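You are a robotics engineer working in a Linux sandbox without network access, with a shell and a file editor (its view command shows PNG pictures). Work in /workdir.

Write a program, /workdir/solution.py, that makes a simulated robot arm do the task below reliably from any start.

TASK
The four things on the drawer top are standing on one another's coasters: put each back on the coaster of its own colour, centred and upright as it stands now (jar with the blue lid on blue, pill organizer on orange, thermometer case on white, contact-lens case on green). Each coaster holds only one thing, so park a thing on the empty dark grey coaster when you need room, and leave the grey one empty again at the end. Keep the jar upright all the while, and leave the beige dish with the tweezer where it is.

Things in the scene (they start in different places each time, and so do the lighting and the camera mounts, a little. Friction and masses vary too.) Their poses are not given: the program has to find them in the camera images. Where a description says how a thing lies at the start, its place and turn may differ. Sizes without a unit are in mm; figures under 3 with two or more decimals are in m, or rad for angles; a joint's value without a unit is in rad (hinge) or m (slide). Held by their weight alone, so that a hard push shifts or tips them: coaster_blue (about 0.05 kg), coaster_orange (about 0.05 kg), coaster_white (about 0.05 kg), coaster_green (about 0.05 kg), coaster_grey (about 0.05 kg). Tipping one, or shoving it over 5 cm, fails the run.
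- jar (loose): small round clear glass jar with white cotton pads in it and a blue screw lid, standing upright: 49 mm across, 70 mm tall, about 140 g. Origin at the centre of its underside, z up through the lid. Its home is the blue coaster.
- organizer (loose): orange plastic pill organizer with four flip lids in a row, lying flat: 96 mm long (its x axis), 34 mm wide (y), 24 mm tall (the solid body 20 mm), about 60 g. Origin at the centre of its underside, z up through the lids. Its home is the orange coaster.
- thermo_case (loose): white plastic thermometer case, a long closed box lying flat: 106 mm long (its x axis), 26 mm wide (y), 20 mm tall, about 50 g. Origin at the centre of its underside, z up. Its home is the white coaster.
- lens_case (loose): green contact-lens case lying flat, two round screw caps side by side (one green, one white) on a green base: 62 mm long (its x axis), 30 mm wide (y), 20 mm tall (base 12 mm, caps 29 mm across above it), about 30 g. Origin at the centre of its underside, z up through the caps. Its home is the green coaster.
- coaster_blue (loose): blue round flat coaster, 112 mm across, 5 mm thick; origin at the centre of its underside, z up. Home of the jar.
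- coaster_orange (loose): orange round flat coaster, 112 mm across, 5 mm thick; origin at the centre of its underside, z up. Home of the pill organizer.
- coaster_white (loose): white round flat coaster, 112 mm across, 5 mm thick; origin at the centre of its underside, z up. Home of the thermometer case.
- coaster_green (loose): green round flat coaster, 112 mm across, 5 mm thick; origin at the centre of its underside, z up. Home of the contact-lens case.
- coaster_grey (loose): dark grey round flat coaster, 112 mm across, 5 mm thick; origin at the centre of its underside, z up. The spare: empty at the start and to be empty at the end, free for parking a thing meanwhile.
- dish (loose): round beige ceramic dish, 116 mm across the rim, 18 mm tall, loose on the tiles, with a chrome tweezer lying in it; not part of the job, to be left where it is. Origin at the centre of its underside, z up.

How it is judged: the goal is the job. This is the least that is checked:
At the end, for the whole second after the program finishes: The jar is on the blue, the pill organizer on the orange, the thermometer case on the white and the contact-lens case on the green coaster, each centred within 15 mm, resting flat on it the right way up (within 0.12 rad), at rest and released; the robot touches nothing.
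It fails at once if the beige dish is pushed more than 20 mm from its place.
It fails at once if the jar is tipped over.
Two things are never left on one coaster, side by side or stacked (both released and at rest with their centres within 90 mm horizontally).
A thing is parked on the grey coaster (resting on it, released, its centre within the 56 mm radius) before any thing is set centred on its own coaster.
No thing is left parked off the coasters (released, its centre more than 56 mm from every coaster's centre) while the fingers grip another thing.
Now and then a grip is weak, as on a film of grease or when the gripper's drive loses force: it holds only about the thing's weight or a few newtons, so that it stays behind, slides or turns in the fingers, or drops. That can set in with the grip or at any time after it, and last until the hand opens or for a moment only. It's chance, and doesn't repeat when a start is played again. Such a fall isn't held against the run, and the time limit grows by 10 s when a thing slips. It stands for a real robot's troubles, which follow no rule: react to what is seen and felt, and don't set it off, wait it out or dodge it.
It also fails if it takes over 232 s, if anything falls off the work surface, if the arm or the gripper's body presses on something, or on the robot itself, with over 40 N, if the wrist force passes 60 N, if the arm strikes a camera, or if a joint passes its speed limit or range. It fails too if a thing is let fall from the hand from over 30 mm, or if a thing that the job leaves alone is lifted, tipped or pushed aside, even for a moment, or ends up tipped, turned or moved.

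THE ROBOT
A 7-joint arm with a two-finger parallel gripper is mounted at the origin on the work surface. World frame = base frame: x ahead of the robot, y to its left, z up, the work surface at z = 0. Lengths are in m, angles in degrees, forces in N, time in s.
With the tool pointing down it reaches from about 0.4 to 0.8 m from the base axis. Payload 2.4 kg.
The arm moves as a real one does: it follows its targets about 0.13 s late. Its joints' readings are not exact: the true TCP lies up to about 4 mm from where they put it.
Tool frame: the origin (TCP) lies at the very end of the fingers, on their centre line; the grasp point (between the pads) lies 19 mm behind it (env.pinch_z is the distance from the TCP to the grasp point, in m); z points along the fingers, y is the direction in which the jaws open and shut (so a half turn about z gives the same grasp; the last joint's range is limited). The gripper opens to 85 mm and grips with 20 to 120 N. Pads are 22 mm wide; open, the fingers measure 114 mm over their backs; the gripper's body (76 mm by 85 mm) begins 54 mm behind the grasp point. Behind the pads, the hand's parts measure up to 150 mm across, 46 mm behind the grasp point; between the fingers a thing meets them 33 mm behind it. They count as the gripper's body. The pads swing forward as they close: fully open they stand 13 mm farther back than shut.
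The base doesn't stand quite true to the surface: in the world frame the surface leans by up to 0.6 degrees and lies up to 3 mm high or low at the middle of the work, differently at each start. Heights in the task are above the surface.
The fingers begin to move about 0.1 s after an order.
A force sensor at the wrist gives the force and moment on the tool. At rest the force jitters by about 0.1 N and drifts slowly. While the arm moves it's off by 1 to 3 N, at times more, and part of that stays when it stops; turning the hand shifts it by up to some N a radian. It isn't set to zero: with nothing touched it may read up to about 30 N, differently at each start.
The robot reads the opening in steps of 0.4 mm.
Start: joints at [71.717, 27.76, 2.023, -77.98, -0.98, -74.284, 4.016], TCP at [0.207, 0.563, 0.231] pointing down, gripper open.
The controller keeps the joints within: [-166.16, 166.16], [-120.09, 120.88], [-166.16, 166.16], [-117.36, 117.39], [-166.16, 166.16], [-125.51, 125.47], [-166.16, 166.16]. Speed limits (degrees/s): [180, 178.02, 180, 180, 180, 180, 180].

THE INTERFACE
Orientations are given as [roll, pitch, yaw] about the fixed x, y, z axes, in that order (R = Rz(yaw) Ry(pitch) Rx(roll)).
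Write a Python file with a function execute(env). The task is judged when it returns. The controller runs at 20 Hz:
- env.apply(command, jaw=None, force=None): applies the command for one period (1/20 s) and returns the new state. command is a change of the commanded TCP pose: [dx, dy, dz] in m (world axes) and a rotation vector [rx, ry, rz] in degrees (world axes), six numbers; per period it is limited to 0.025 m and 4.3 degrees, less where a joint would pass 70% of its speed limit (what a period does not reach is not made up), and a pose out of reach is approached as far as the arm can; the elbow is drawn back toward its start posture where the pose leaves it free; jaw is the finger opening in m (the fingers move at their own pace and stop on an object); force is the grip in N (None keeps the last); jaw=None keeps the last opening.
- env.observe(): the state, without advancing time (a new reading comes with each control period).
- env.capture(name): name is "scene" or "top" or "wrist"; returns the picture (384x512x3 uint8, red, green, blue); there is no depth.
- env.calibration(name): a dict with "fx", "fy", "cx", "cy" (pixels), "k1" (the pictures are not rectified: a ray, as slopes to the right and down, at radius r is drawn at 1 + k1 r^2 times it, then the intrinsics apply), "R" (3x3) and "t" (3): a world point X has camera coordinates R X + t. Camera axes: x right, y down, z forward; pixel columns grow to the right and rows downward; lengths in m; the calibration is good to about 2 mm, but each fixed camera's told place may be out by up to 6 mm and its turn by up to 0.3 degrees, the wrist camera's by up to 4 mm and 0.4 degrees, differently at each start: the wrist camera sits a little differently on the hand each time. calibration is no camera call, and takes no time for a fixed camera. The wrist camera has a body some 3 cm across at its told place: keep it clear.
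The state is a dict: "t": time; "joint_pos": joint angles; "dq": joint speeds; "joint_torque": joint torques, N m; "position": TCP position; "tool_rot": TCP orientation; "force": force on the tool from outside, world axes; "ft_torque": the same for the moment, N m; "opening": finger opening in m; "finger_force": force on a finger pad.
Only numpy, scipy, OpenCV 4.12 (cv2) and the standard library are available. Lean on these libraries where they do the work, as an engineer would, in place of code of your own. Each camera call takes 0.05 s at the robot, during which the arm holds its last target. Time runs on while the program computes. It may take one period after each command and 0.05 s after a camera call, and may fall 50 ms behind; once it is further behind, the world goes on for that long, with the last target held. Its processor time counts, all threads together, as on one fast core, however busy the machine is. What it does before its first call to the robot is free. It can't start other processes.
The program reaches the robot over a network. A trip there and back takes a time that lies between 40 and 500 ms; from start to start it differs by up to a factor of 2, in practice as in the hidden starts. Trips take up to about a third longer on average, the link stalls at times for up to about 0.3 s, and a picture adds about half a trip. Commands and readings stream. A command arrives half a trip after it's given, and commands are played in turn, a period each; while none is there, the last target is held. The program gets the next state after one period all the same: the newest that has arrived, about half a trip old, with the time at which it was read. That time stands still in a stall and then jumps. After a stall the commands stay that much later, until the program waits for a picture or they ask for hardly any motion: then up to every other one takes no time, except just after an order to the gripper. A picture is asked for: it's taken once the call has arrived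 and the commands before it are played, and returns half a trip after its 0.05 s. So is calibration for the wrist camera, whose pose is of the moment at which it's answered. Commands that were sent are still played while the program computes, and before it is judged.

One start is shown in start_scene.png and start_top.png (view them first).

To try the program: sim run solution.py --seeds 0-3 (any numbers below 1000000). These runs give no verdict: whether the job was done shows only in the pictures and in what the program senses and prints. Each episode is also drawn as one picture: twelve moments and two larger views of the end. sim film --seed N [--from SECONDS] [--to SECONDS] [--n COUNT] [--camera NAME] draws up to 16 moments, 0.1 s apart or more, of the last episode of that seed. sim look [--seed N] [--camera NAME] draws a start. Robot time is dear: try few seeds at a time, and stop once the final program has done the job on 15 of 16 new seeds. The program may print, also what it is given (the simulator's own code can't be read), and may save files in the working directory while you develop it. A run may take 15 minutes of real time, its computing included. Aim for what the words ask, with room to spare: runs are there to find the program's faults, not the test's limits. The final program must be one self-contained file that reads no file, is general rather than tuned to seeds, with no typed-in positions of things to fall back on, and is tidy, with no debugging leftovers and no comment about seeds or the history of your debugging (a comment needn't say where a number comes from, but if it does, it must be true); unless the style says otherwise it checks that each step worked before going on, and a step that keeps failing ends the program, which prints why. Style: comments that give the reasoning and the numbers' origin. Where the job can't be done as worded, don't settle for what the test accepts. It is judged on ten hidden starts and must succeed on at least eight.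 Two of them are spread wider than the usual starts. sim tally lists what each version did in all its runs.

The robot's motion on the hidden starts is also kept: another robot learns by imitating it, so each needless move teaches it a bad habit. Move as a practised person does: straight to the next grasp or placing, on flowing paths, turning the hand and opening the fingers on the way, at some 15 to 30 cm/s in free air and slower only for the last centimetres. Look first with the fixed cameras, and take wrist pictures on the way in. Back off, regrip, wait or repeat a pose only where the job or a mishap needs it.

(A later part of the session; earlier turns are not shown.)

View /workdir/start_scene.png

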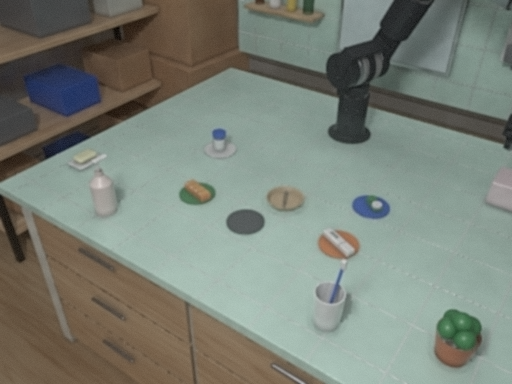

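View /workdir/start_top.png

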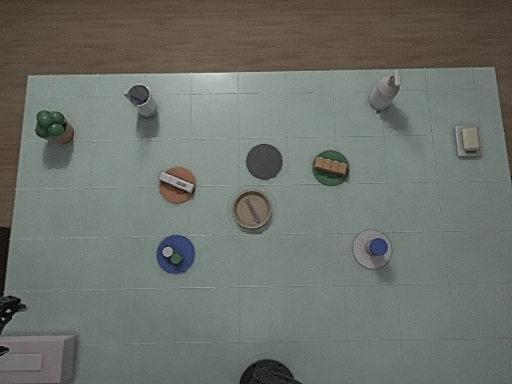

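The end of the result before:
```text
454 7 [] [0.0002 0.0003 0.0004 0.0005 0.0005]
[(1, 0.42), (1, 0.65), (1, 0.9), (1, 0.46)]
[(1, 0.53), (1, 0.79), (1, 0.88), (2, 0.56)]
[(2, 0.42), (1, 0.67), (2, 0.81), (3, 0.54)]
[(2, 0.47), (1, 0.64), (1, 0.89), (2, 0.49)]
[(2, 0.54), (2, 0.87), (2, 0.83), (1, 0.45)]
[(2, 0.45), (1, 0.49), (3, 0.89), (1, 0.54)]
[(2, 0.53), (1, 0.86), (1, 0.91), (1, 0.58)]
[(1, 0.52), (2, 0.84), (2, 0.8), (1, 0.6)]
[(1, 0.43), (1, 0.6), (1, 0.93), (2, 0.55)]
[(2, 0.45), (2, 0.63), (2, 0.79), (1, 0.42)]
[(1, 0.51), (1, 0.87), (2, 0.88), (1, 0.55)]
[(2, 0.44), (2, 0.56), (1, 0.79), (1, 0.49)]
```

```bash
cd /workdir; cat > ends.py <<'E'
import cv2,re,sys,numpy as np
fs=re.findall(r'picture: (\S+)',open(sys.argv[1]).read())
o=[cv2.resize(cv2.imread(f)[675:],None,fx=.8,fy=.8,interpolation=cv2.INTER_AREA) for f in fs]
cv2.imwrite('m.png',np.vstack([np.hstack(o[i:i+2]) for i in range(0,len(o),2)]))
E
md5sum solution.py; sim run solution.py --seeds 1000-1003 | tee f1.txt; python3 ends.py f1.txt
```

View /workdir/m.png

```text
d0dce6fee9e255833bd25e867ff63ae0  solution.py
seed 1000: ran (54.59 s, 0.28 s of it while the program computed)
  peaks (forces smoothed over 0.04 s; joint_speed as a share of its limit): {'wrist_N': 16.46, 'joint_speed': 0.42}
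  printed:
    lens_case is on grey, 2.0 mm from its centre
    organizer is on orange, 1.6 mm from its centre
    lens_case is on green, 1.0 mm from its centre
    thermo_case is on grey, 1.0 mm from its centre
    jar is on blue, 1.4 mm from its centre
    thermo_case is on white, 1.7 mm from its centre
seed 1001: ran (52.38 s, 0.3 s of it while the program computed)
  peaks (forces smoothed over 0.04 s; joint_speed as a share of its limit): {'wrist_N': 12.14, 'joint_speed': 0.35}
  printed:
    lens_case is on grey, 1.0 mm from its centre
    organizer is on orange, 0.5 mm from its centre
    thermo_case is on white, 2.5 mm from its centre
    jar is on blue, 1.6 mm from its centre
    lens_case is on green, 0.9 mm from its centre
seed 1002: ran (55.48 s, 0.54 s of it while the program computed)
  peaks (forces smoothed over 0.04 s; joint_speed as a share of its limit): {'wrist_N': 14.39, 'joint_speed': 0.26}
  printed:
    lens_case is on grey, 1.1 mm from its centre
    organizer is on orange, 1.2 mm from its centre
    thermo_case: slipped out of the fingers
    thermo_case is on white, 1.2 mm from its centre
    jar is on blue, 1.5 mm from its centre
    lens_case is on green, 0.5 mm from its centre
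seed 1003: ran (60.77 s, 0.33 s of it while the program computed)
  peaks (forces smoothed over 0.04 s; joint_speed as a share of its limit): {'wrist_N': 15.97, 'joint_speed': 0.39}
  printed:
    thermo_case is on grey, 0.8 mm from its centre
    organizer is on orange, 1.3 mm from its centre
    thermo_case is on white, 4.2 mm from its centre
    lens_case is on grey, 2.0 mm from its centre
    jar is on blue, 0.9 mm from its centre
    lens_case is on green, 0.1 mm from its centre
seed 1000 drawn, picture: /workdir/pics/film_28_1000.png
seed 1001 drawn, picture: /workdir/pics/film_28_1001.png
seed 1002 drawn, picture: /workdir/pics/film_28_1002.png
seed 1003 drawn, picture: /workdir/pics/film_28_1003.png
4 run
```

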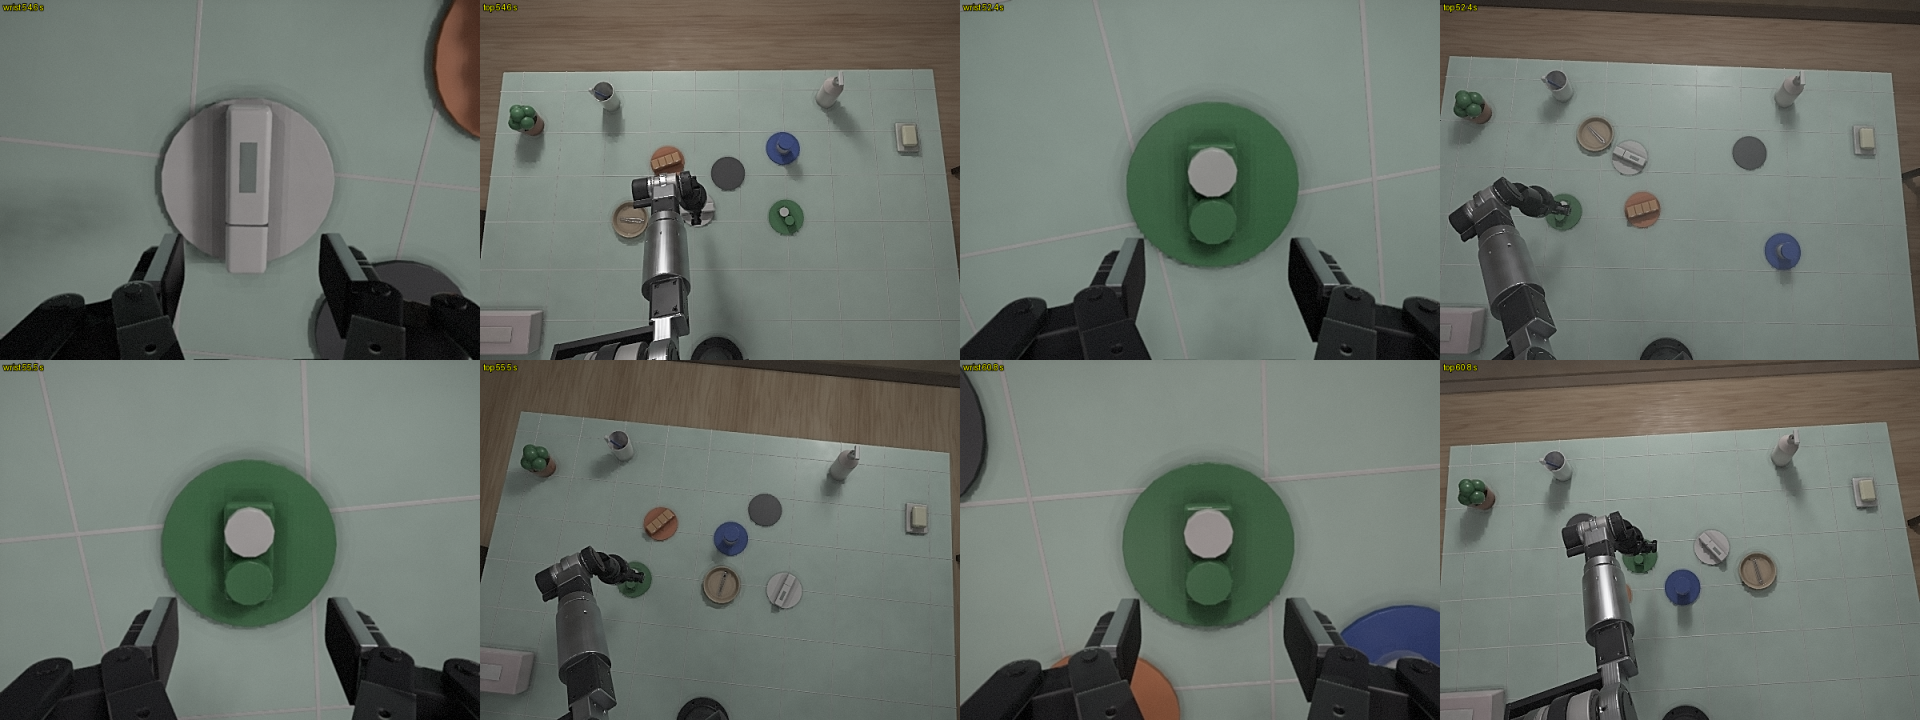

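```bash
cd /workdir; sim run solution.py --seeds 1004-1009 | tee f2.txt; python3 ends.py f2.txt
```

View /workdir/m.png

```text
seed 1004: ran (52.73 s, 0.28 s of it while the program computed)
  peaks (forces smoothed over 0.04 s; joint_speed as a share of its limit): {'wrist_N': 15.51, 'joint_speed': 0.28}
  printed:
    thermo_case is on grey, 0.7 mm from its centre
    organizer is on orange, 2.1 mm from its centre
    lens_case is on green, 1.5 mm from its centre
    jar is on blue, 2.2 mm from its centre
    thermo_case is on white, 2.7 mm from its centre
seed 1005: ran (52.32 s, 0.43 s of it while the program computed)
  peaks (forces smoothed over 0.04 s; joint_speed as a share of its limit): {'wrist_N': 14.56, 'joint_speed': 0.31}
  printed:
    thermo_case is on grey, 2.0 mm from its centre
    organizer is on orange, 4.9 mm from its centre
    lens_case is on green, 1.4 mm from its centre
    jar is on blue, 2.0 mm from its centre
    thermo_case: slipped out of the fingers
    thermo_case is on white, 3.8 mm from its centre
seed 1006: ran (64.58 s, 0.28 s of it while the program computed)
  peaks (forces smoothed over 0.04 s; joint_speed as a share of its limit): {'wrist_N': 19.12, 'joint_speed': 0.33}
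  printed:
    organizer is on grey, 3.2 mm from its centre
    thermo_case is on white, 1.4 mm from its centre
    organizer is on orange, 2.9 mm from its centre
    lens_case is on grey, 0.8 mm from its centre
    jar is on blue, 0.9 mm from its centre
    lens_case is on green, 0.5 mm from its centre
seed 1007: ran (54.61 s, 0.29 s of it while the program computed)
  peaks (forces smoothed over 0.04 s; joint_speed as a share of its limit): {'wrist_N': 18.27, 'joint_speed': 0.39}
  printed:
    organizer is on grey, 1.2 mm from its centre
    lens_case is on green, 1.8 mm from its centre
    jar is on blue, 1.2 mm from its centre
    thermo_case: moved in the fingers, feeling for the coaster
    thermo_case is on white, 2.2 mm from its centre
    organizer is on orange, 3.7 mm from its centre
seed 1008: ran (54.25 s, 0.28 s of it while the program computed)
  peaks (forces smoothed over 0.04 s; joint_speed as a share of its limit): {'wrist_N': 20.93, 'joint_speed': 0.43}
  printed:
    lens_case is on grey, 0.6 mm from its centre
    jar is on blue, 0.3 mm from its centre
    thermo_case: moved in the fingers, feeling for the coaster
    thermo_case is on white, 2.5 mm from its centre
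    organizer is on orange, 0.7 mm from its centre
    lens_case is on green, 1.9 mm from its centre
seed 1009: ran (57.74 s, 0.42 s of it while the program computed)
  peaks (forces smoothed over 0.04 s; joint_speed as a share of its limit): {'wrist_N': 11.18, 'joint_speed': 0.4}
  printed:
    organizer: slipped out of the fingers
    organizer is on grey, 2.1 mm from its centre
    thermo_case is on white, 1.4 mm from its centre
    jar: moved in the fingers, feeling for the coaster
    jar is on blue, 1.7 mm from its centre
    lens_case is on green, 1.5 mm from its centre
    organizer is on orange, 1.6 mm from its centre
seed 1004 drawn, picture: /workdir/pics/film_34_1004.png
seed 1005 drawn, picture: /workdir/pics/film_34_1005.png
seed 1006 drawn, picture: /workdir/pics/film_34_1006.png
seed 1007 drawn, picture: /workdir/pics/film_34_1007.png
seed 1008 drawn, picture: /workdir/pics/film_34_1008.png
seed 1009 drawn, picture: /workdir/pics/film_34_1009.png
6 run
```

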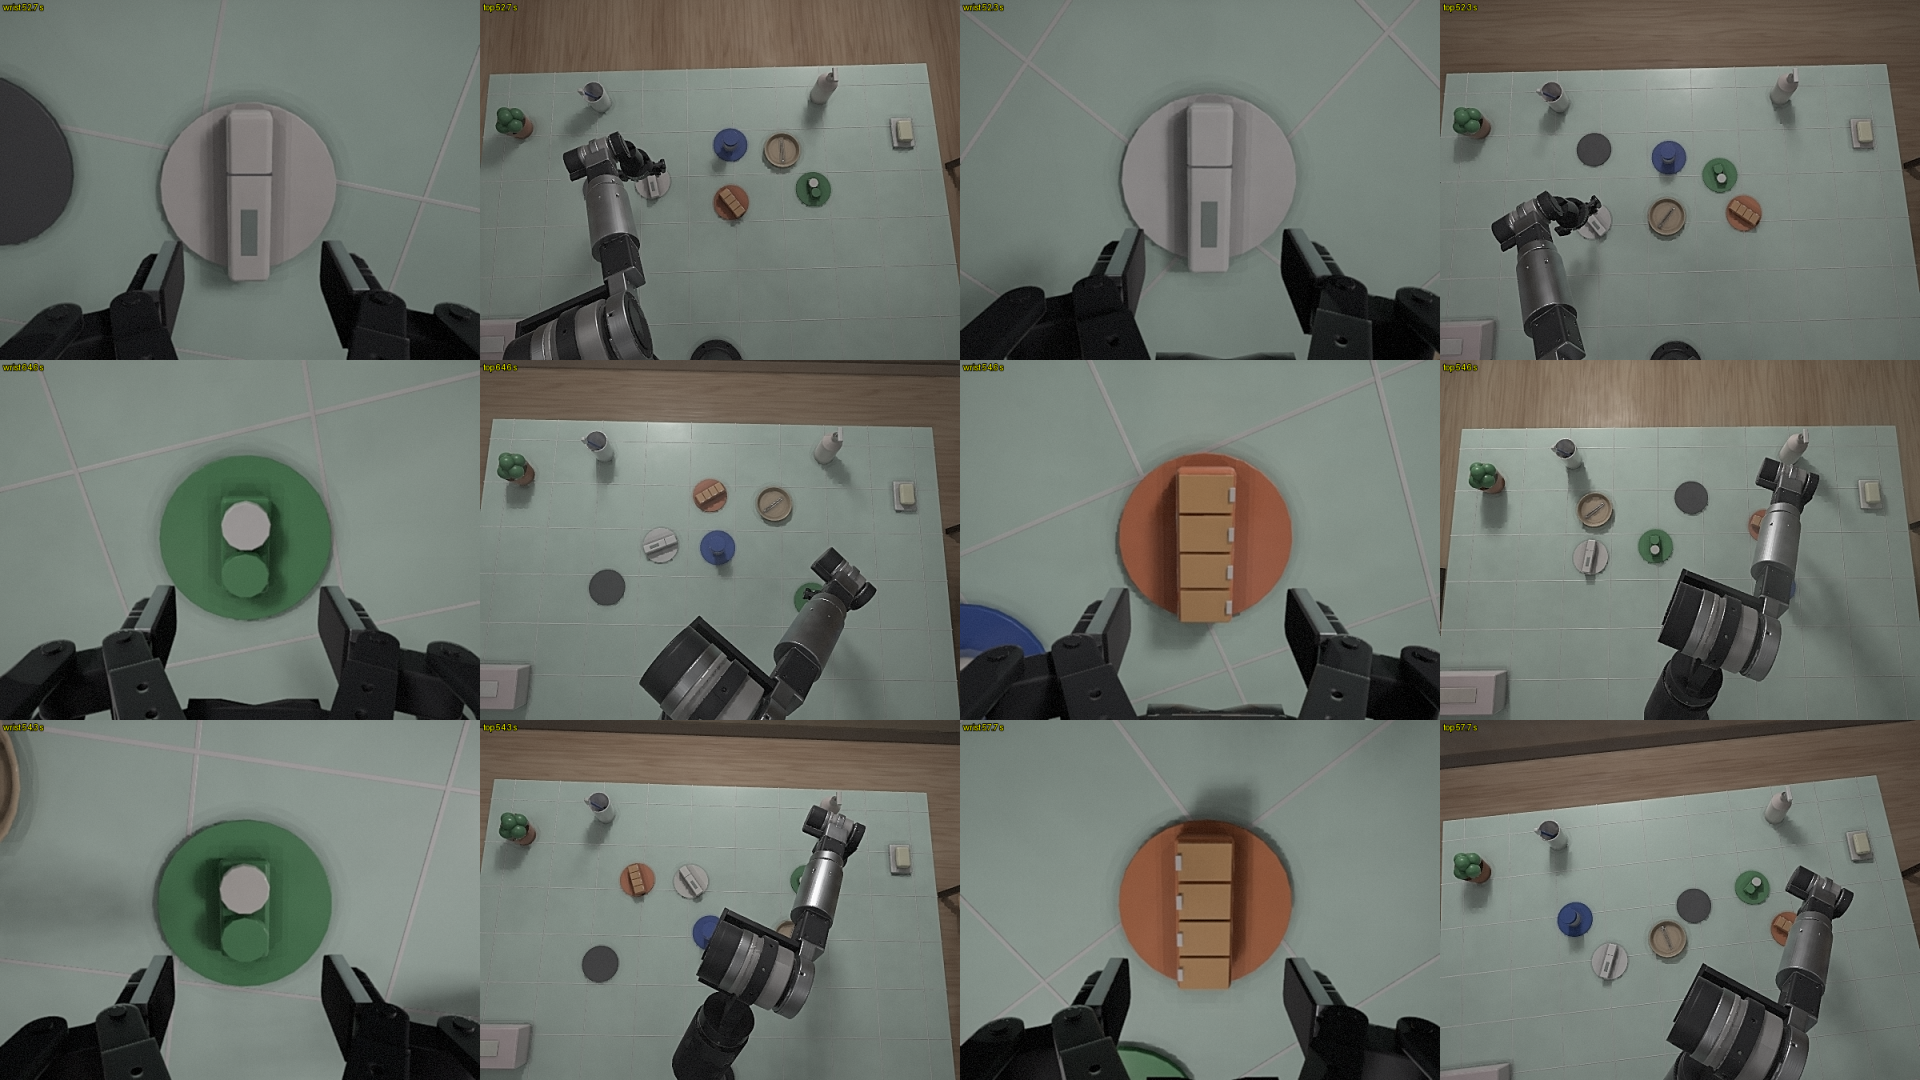

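```bash
cd /workdir; sim run solution.py --seeds 1010-1015 | tee f3.txt; python3 ends.py f3.txt
python3 - <<'E'
import cv2,re,numpy as np
fs=re.findall(r'picture: (\S+)',''.join(open(f'f{i}.txt').read() for i in (1,2,3))); o=[]
for f in fs:
    im=cv2.imread(f); o.append(cv2.resize(np.hstack([im[40:200,30:270],im[490:650,930:1170]]),None,fx=1.35,fy=1.35,interpolation=cv2.INTER_CUBIC))
o+=[o[0]*0]*2
cv2.imwrite('m2.png',np.vstack([np.hstack(o[i:i+3]) for i in range(0,18,3)]))
E
md5sum solution.py; sim tally
```

View /workdir/m.png

View /workdir/m2.png

```text
seed 1010: ran (52.68 s, 0.3 s of it while the program computed)
  peaks (forces smoothed over 0.04 s; joint_speed as a share of its limit): {'wrist_N': 12.82, 'joint_speed': 0.33}
  printed:
    thermo_case: moved in the fingers, feeling for the coaster
    thermo_case is on grey, 2.0 mm from its centre
    organizer is on orange, 1.7 mm from its centre
    lens_case is on green, 1.4 mm from its centre
    jar: slipped out of the fingers
    jar is on blue, 1.1 mm from its centre
    thermo_case is on white, 1.2 mm from its centre
seed 1011: ran (57.75 s, 0.29 s of it while the program computed)
  peaks (forces smoothed over 0.04 s; joint_speed as a share of its limit): {'wrist_N': 15.37, 'joint_speed': 0.35}
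  printed:
    organizer is on grey, 2.2 mm from its centre
    thermo_case is on white, 3.2 mm from its centre
    organizer is on orange, 4.6 mm from its centre
    lens_case is on grey, 2.2 mm from its centre
    jar is on blue, 0.4 mm from its centre
    lens_case is on green, 1.8 mm from its centre
seed 1012: ran (68.82 s, 0.54 s of it while the program computed)
  peaks (forces smoothed over 0.04 s; joint_speed as a share of its limit): {'wrist_N': 12.26, 'joint_speed': 0.29}
  printed:
    organizer is on grey, 1.6 mm from its centre
    lens_case is on green, 0.7 mm from its centre
    organizer is on orange, 1.9 mm from its centre
    thermo_case: slipped out of the fingers
    thermo_case is on grey, 0.3 mm from its centre
    jar is on blue, 1.6 mm from its centre
    thermo_case is on white, 2.0 mm from its centre
seed 1013: ran (49.36 s, 0.3 s of it while the program computed)
  peaks (forces smoothed over 0.04 s; joint_speed as a share of its limit): {'wrist_N': 11.59, 'joint_speed': 0.36}
  printed:
    lens_case is on grey, 0.5 mm from its centre
    jar: moved in the fingers, feeling for the coaster
    jar is on blue, 2.6 mm from its centre
    thermo_case is on white, 1.3 mm from its centre
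    organizer is on orange, 1.5 mm from its centre
    lens_case is on green, 1.6 mm from its centre
seed 1014: ran (58.42 s, 0.27 s of it while the program computed)
  peaks (forces smoothed over 0.04 s; joint_speed as a share of its limit): {'wrist_N': 10.93, 'joint_speed': 0.47}
  printed:
    thermo_case is on grey, 1.2 mm from its centre
    organizer is on orange, 1.9 mm from its centre
    thermo_case is on white, 0.3 mm from its centre
    lens_case is on grey, 0.3 mm from its centre
    jar: moved in the fingers, feeling for the coaster
    jar is on blue, 0.9 mm from its centre
    lens_case is on green, 1.2 mm from its centre
seed 1015: ran (54.93 s, 0.27 s of it while the program computed)
  peaks (forces smoothed over 0.04 s; joint_speed as a share of its limit): {'wrist_N': 15.46, 'joint_speed': 0.43}
  printed:
    lens_case is on grey, 0.4 mm from its centre
    jar is on blue, 3.1 mm from its centre
    thermo_case is on white, 2.0 mm from its centre
    organizer is on orange, 1.7 mm from its centre
    lens_case is on green, 1.2 mm from its centre
seed 1010 drawn, picture: /workdir/pics/film_40_1010.png
seed 1011 drawn, picture: /workdir/pics/film_40_1011.png
seed 1012 drawn, picture: /workdir/pics/film_40_1012.png
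seed 1013 drawn, picture: /workdir/pics/film_40_1013.png
seed 1014 drawn, picture: /workdir/pics/film_40_1014.png
seed 1015 drawn, picture: /workdir/pics/film_40_1015.png
6 run
d0dce6fee9e255833bd25e867ff63ae0  solution.py
version 1, probe0.py: 4 runs, on seeds 0-3; peak wrist force 0 N, highest fall 0 mm, largest shift of a thing to be left alone 0 mm
version 2, probe1.py: 1 runs, on seeds 0; peak wrist force 18 N, highest fall 0 mm, largest shift of a thing to be left alone 0 mm
version 3, dev.py: 2 runs, on seeds 0-1; peak wrist force 33 N, highest fall 0 mm, largest shift of a thing to be left alone 1 mm
version 4, dev.py: 4 runs, on seeds 2-5; peak wrist force 33 N, highest fall 0 mm, largest shift of a thing to be left alone 1 mm
version 5, devdrop.py: 3 runs, on seeds 6-8; peak wrist force 18 N, highest fall 35 mm, largest shift of a thing to be left alone 4 mm
version 6, devdrop.py: 3 runs, on seeds 9-11; peak wrist force 31 N, highest fall 66 mm, largest shift of a thing to be left alone 73 mm
version 7, devdrop.py: 3 runs, on seeds 10-12; peak wrist force 21 N, highest fall 22 mm, largest shift of a thing to be left alone 10 mm
version 8, dev.py: 4 runs, on seeds 13-16; peak wrist force 26 N, highest fall 0 mm, largest shift of a thing to be left alone 0 mm
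version 9, solution.py as it stands: 16 runs, on seeds 1000-1015; peak wrist force 21 N, highest fall 0 mm, largest shift of a thing to be left alone 2 mm
```

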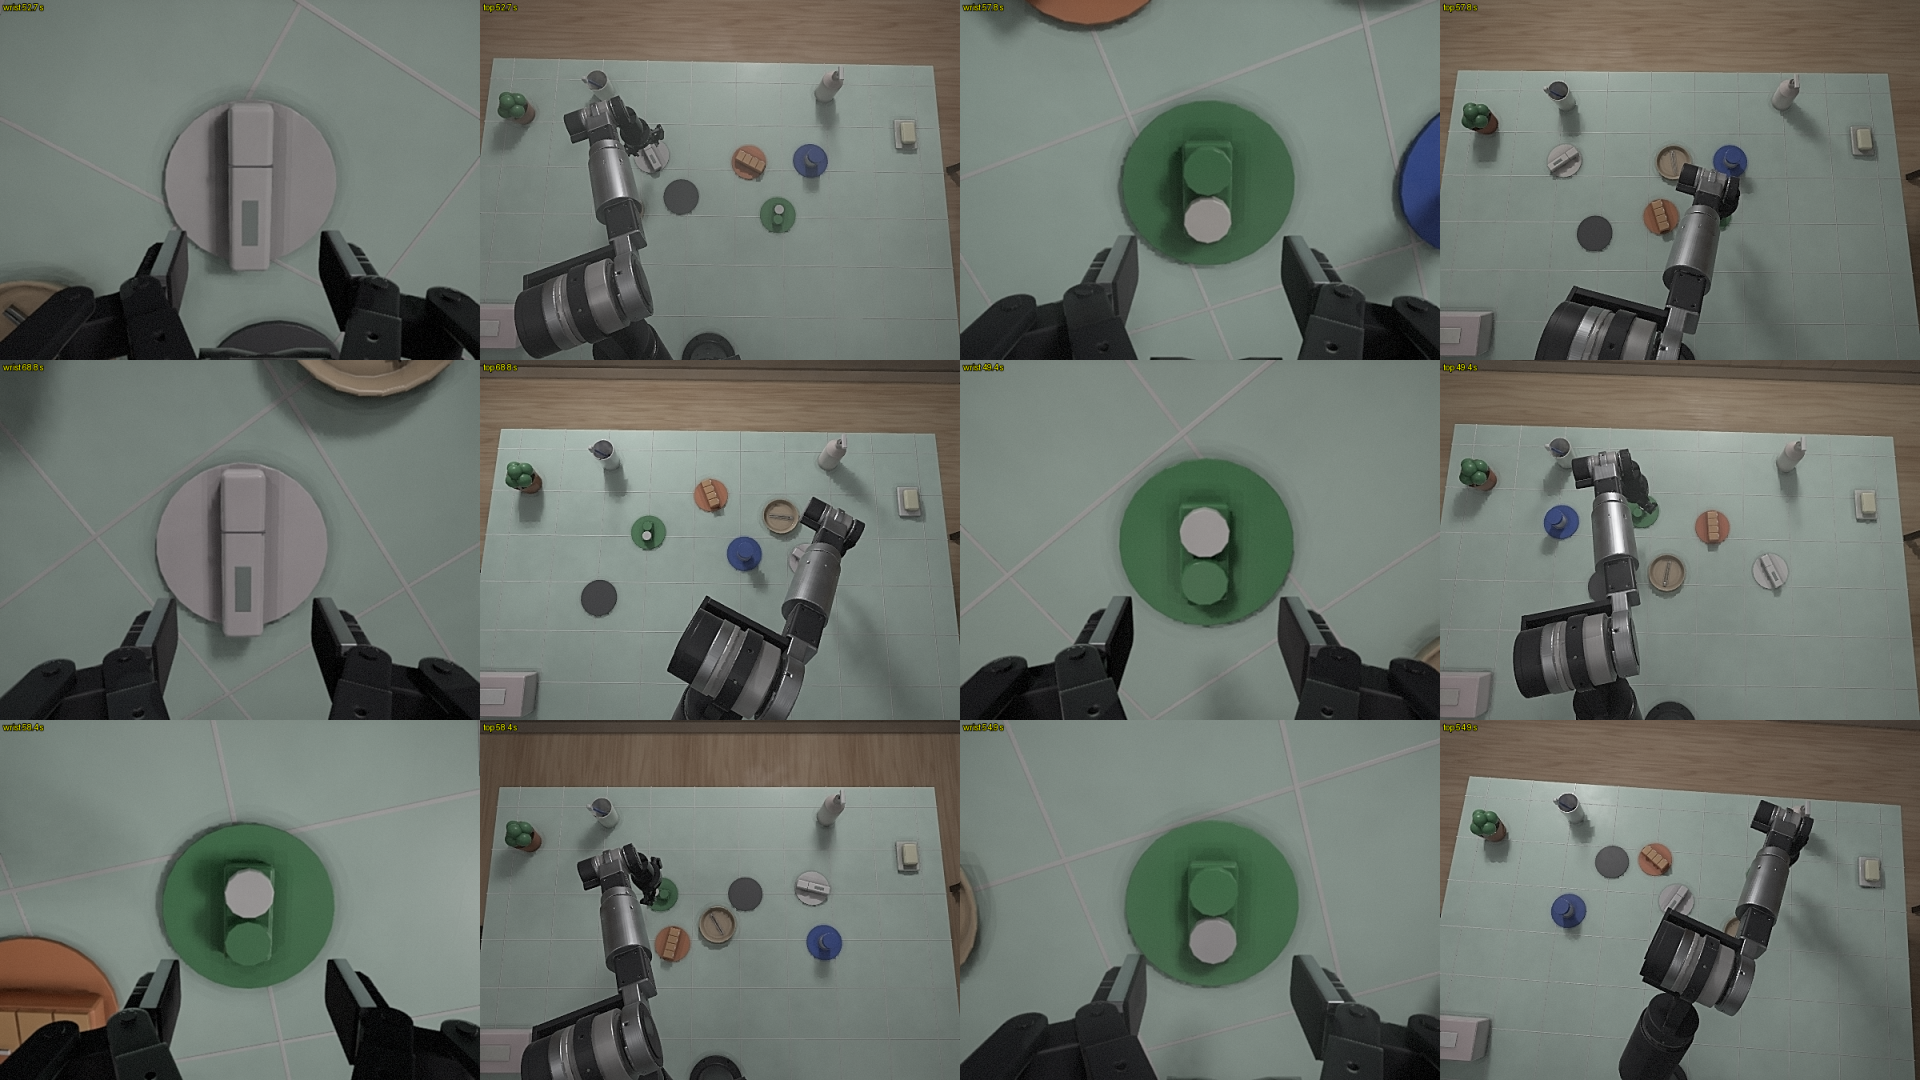

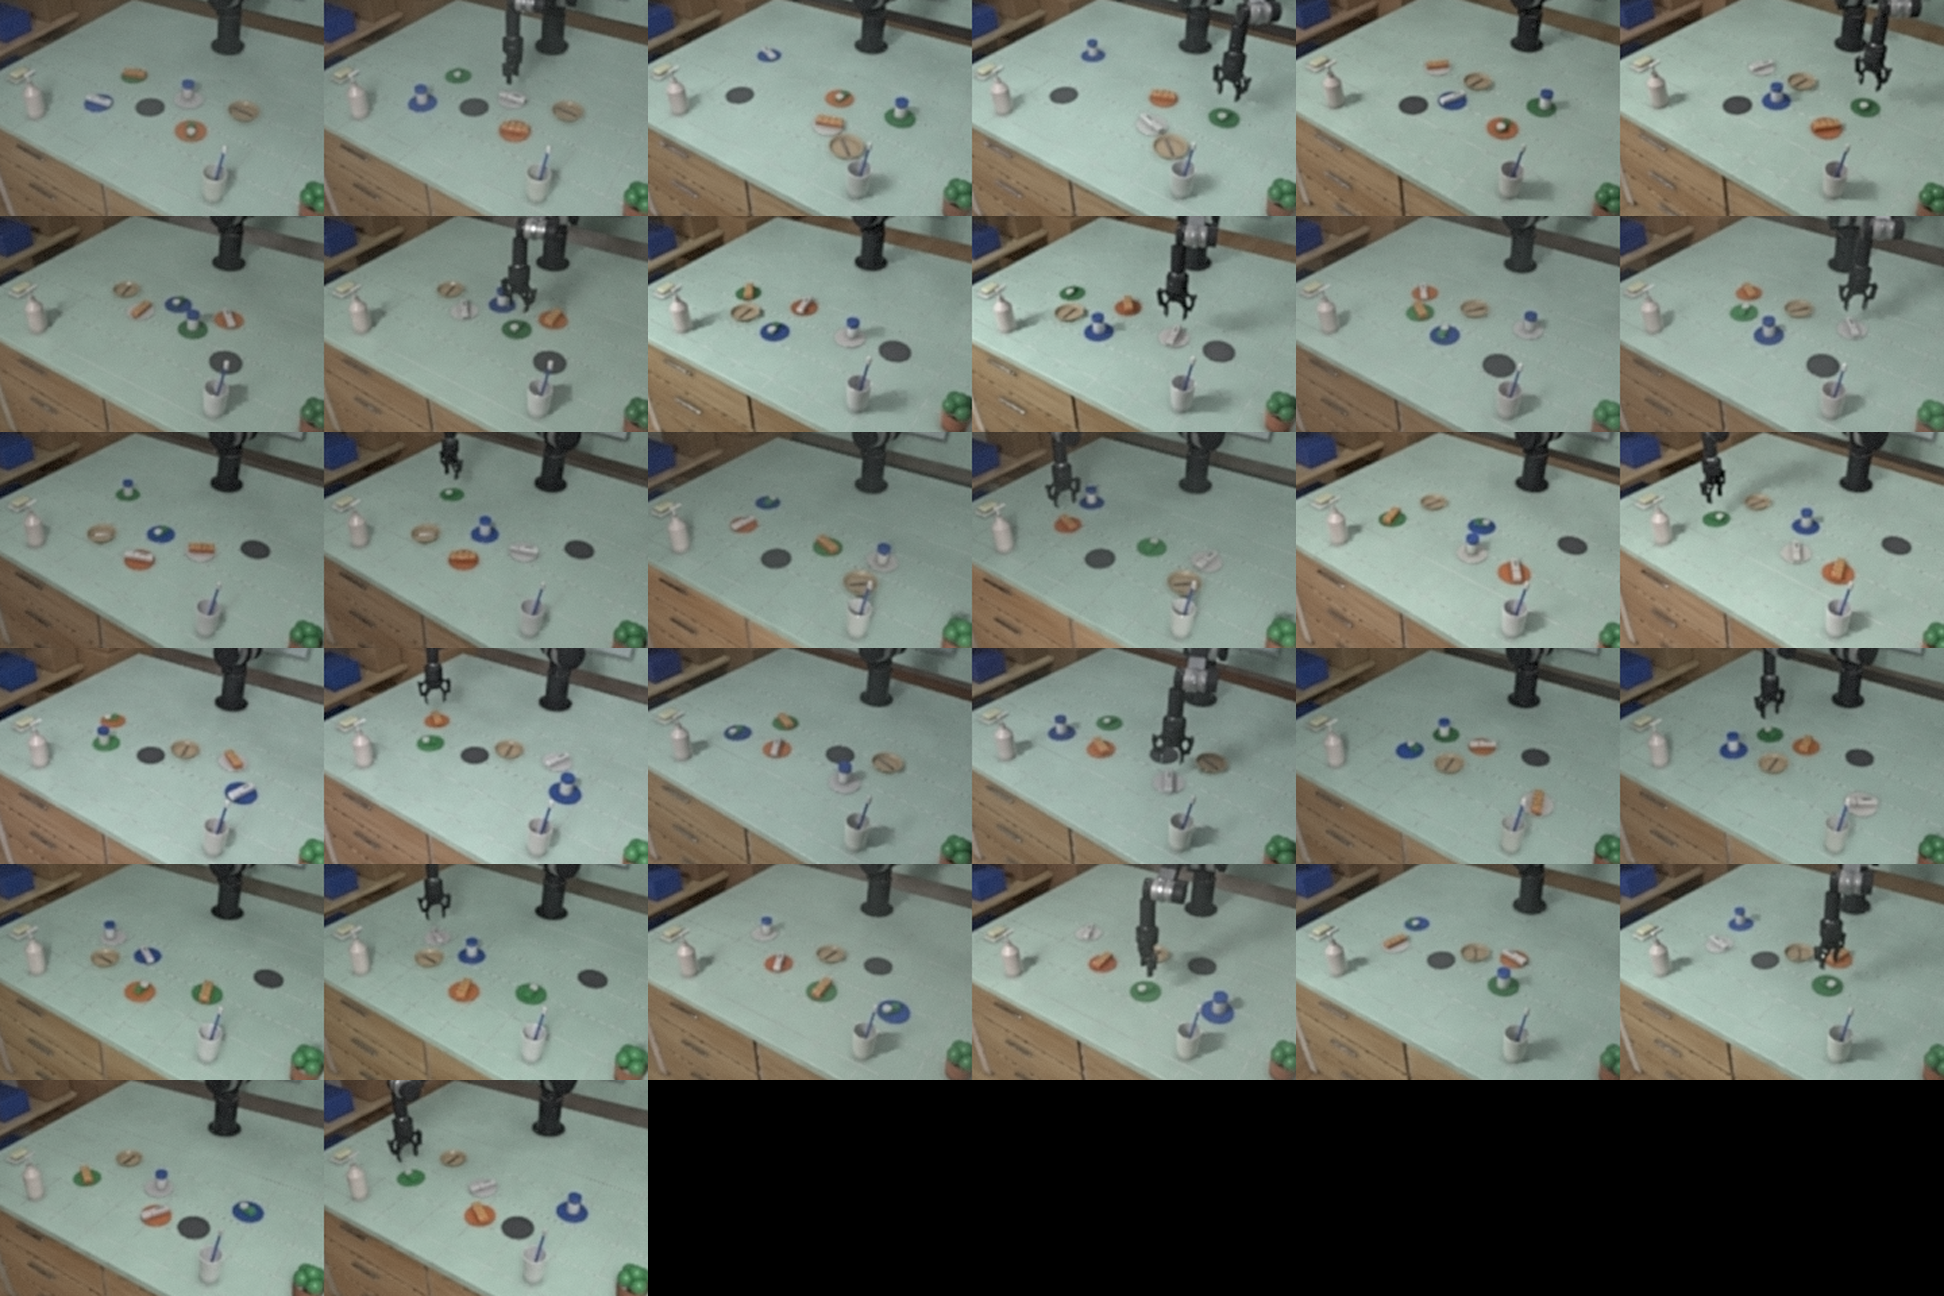

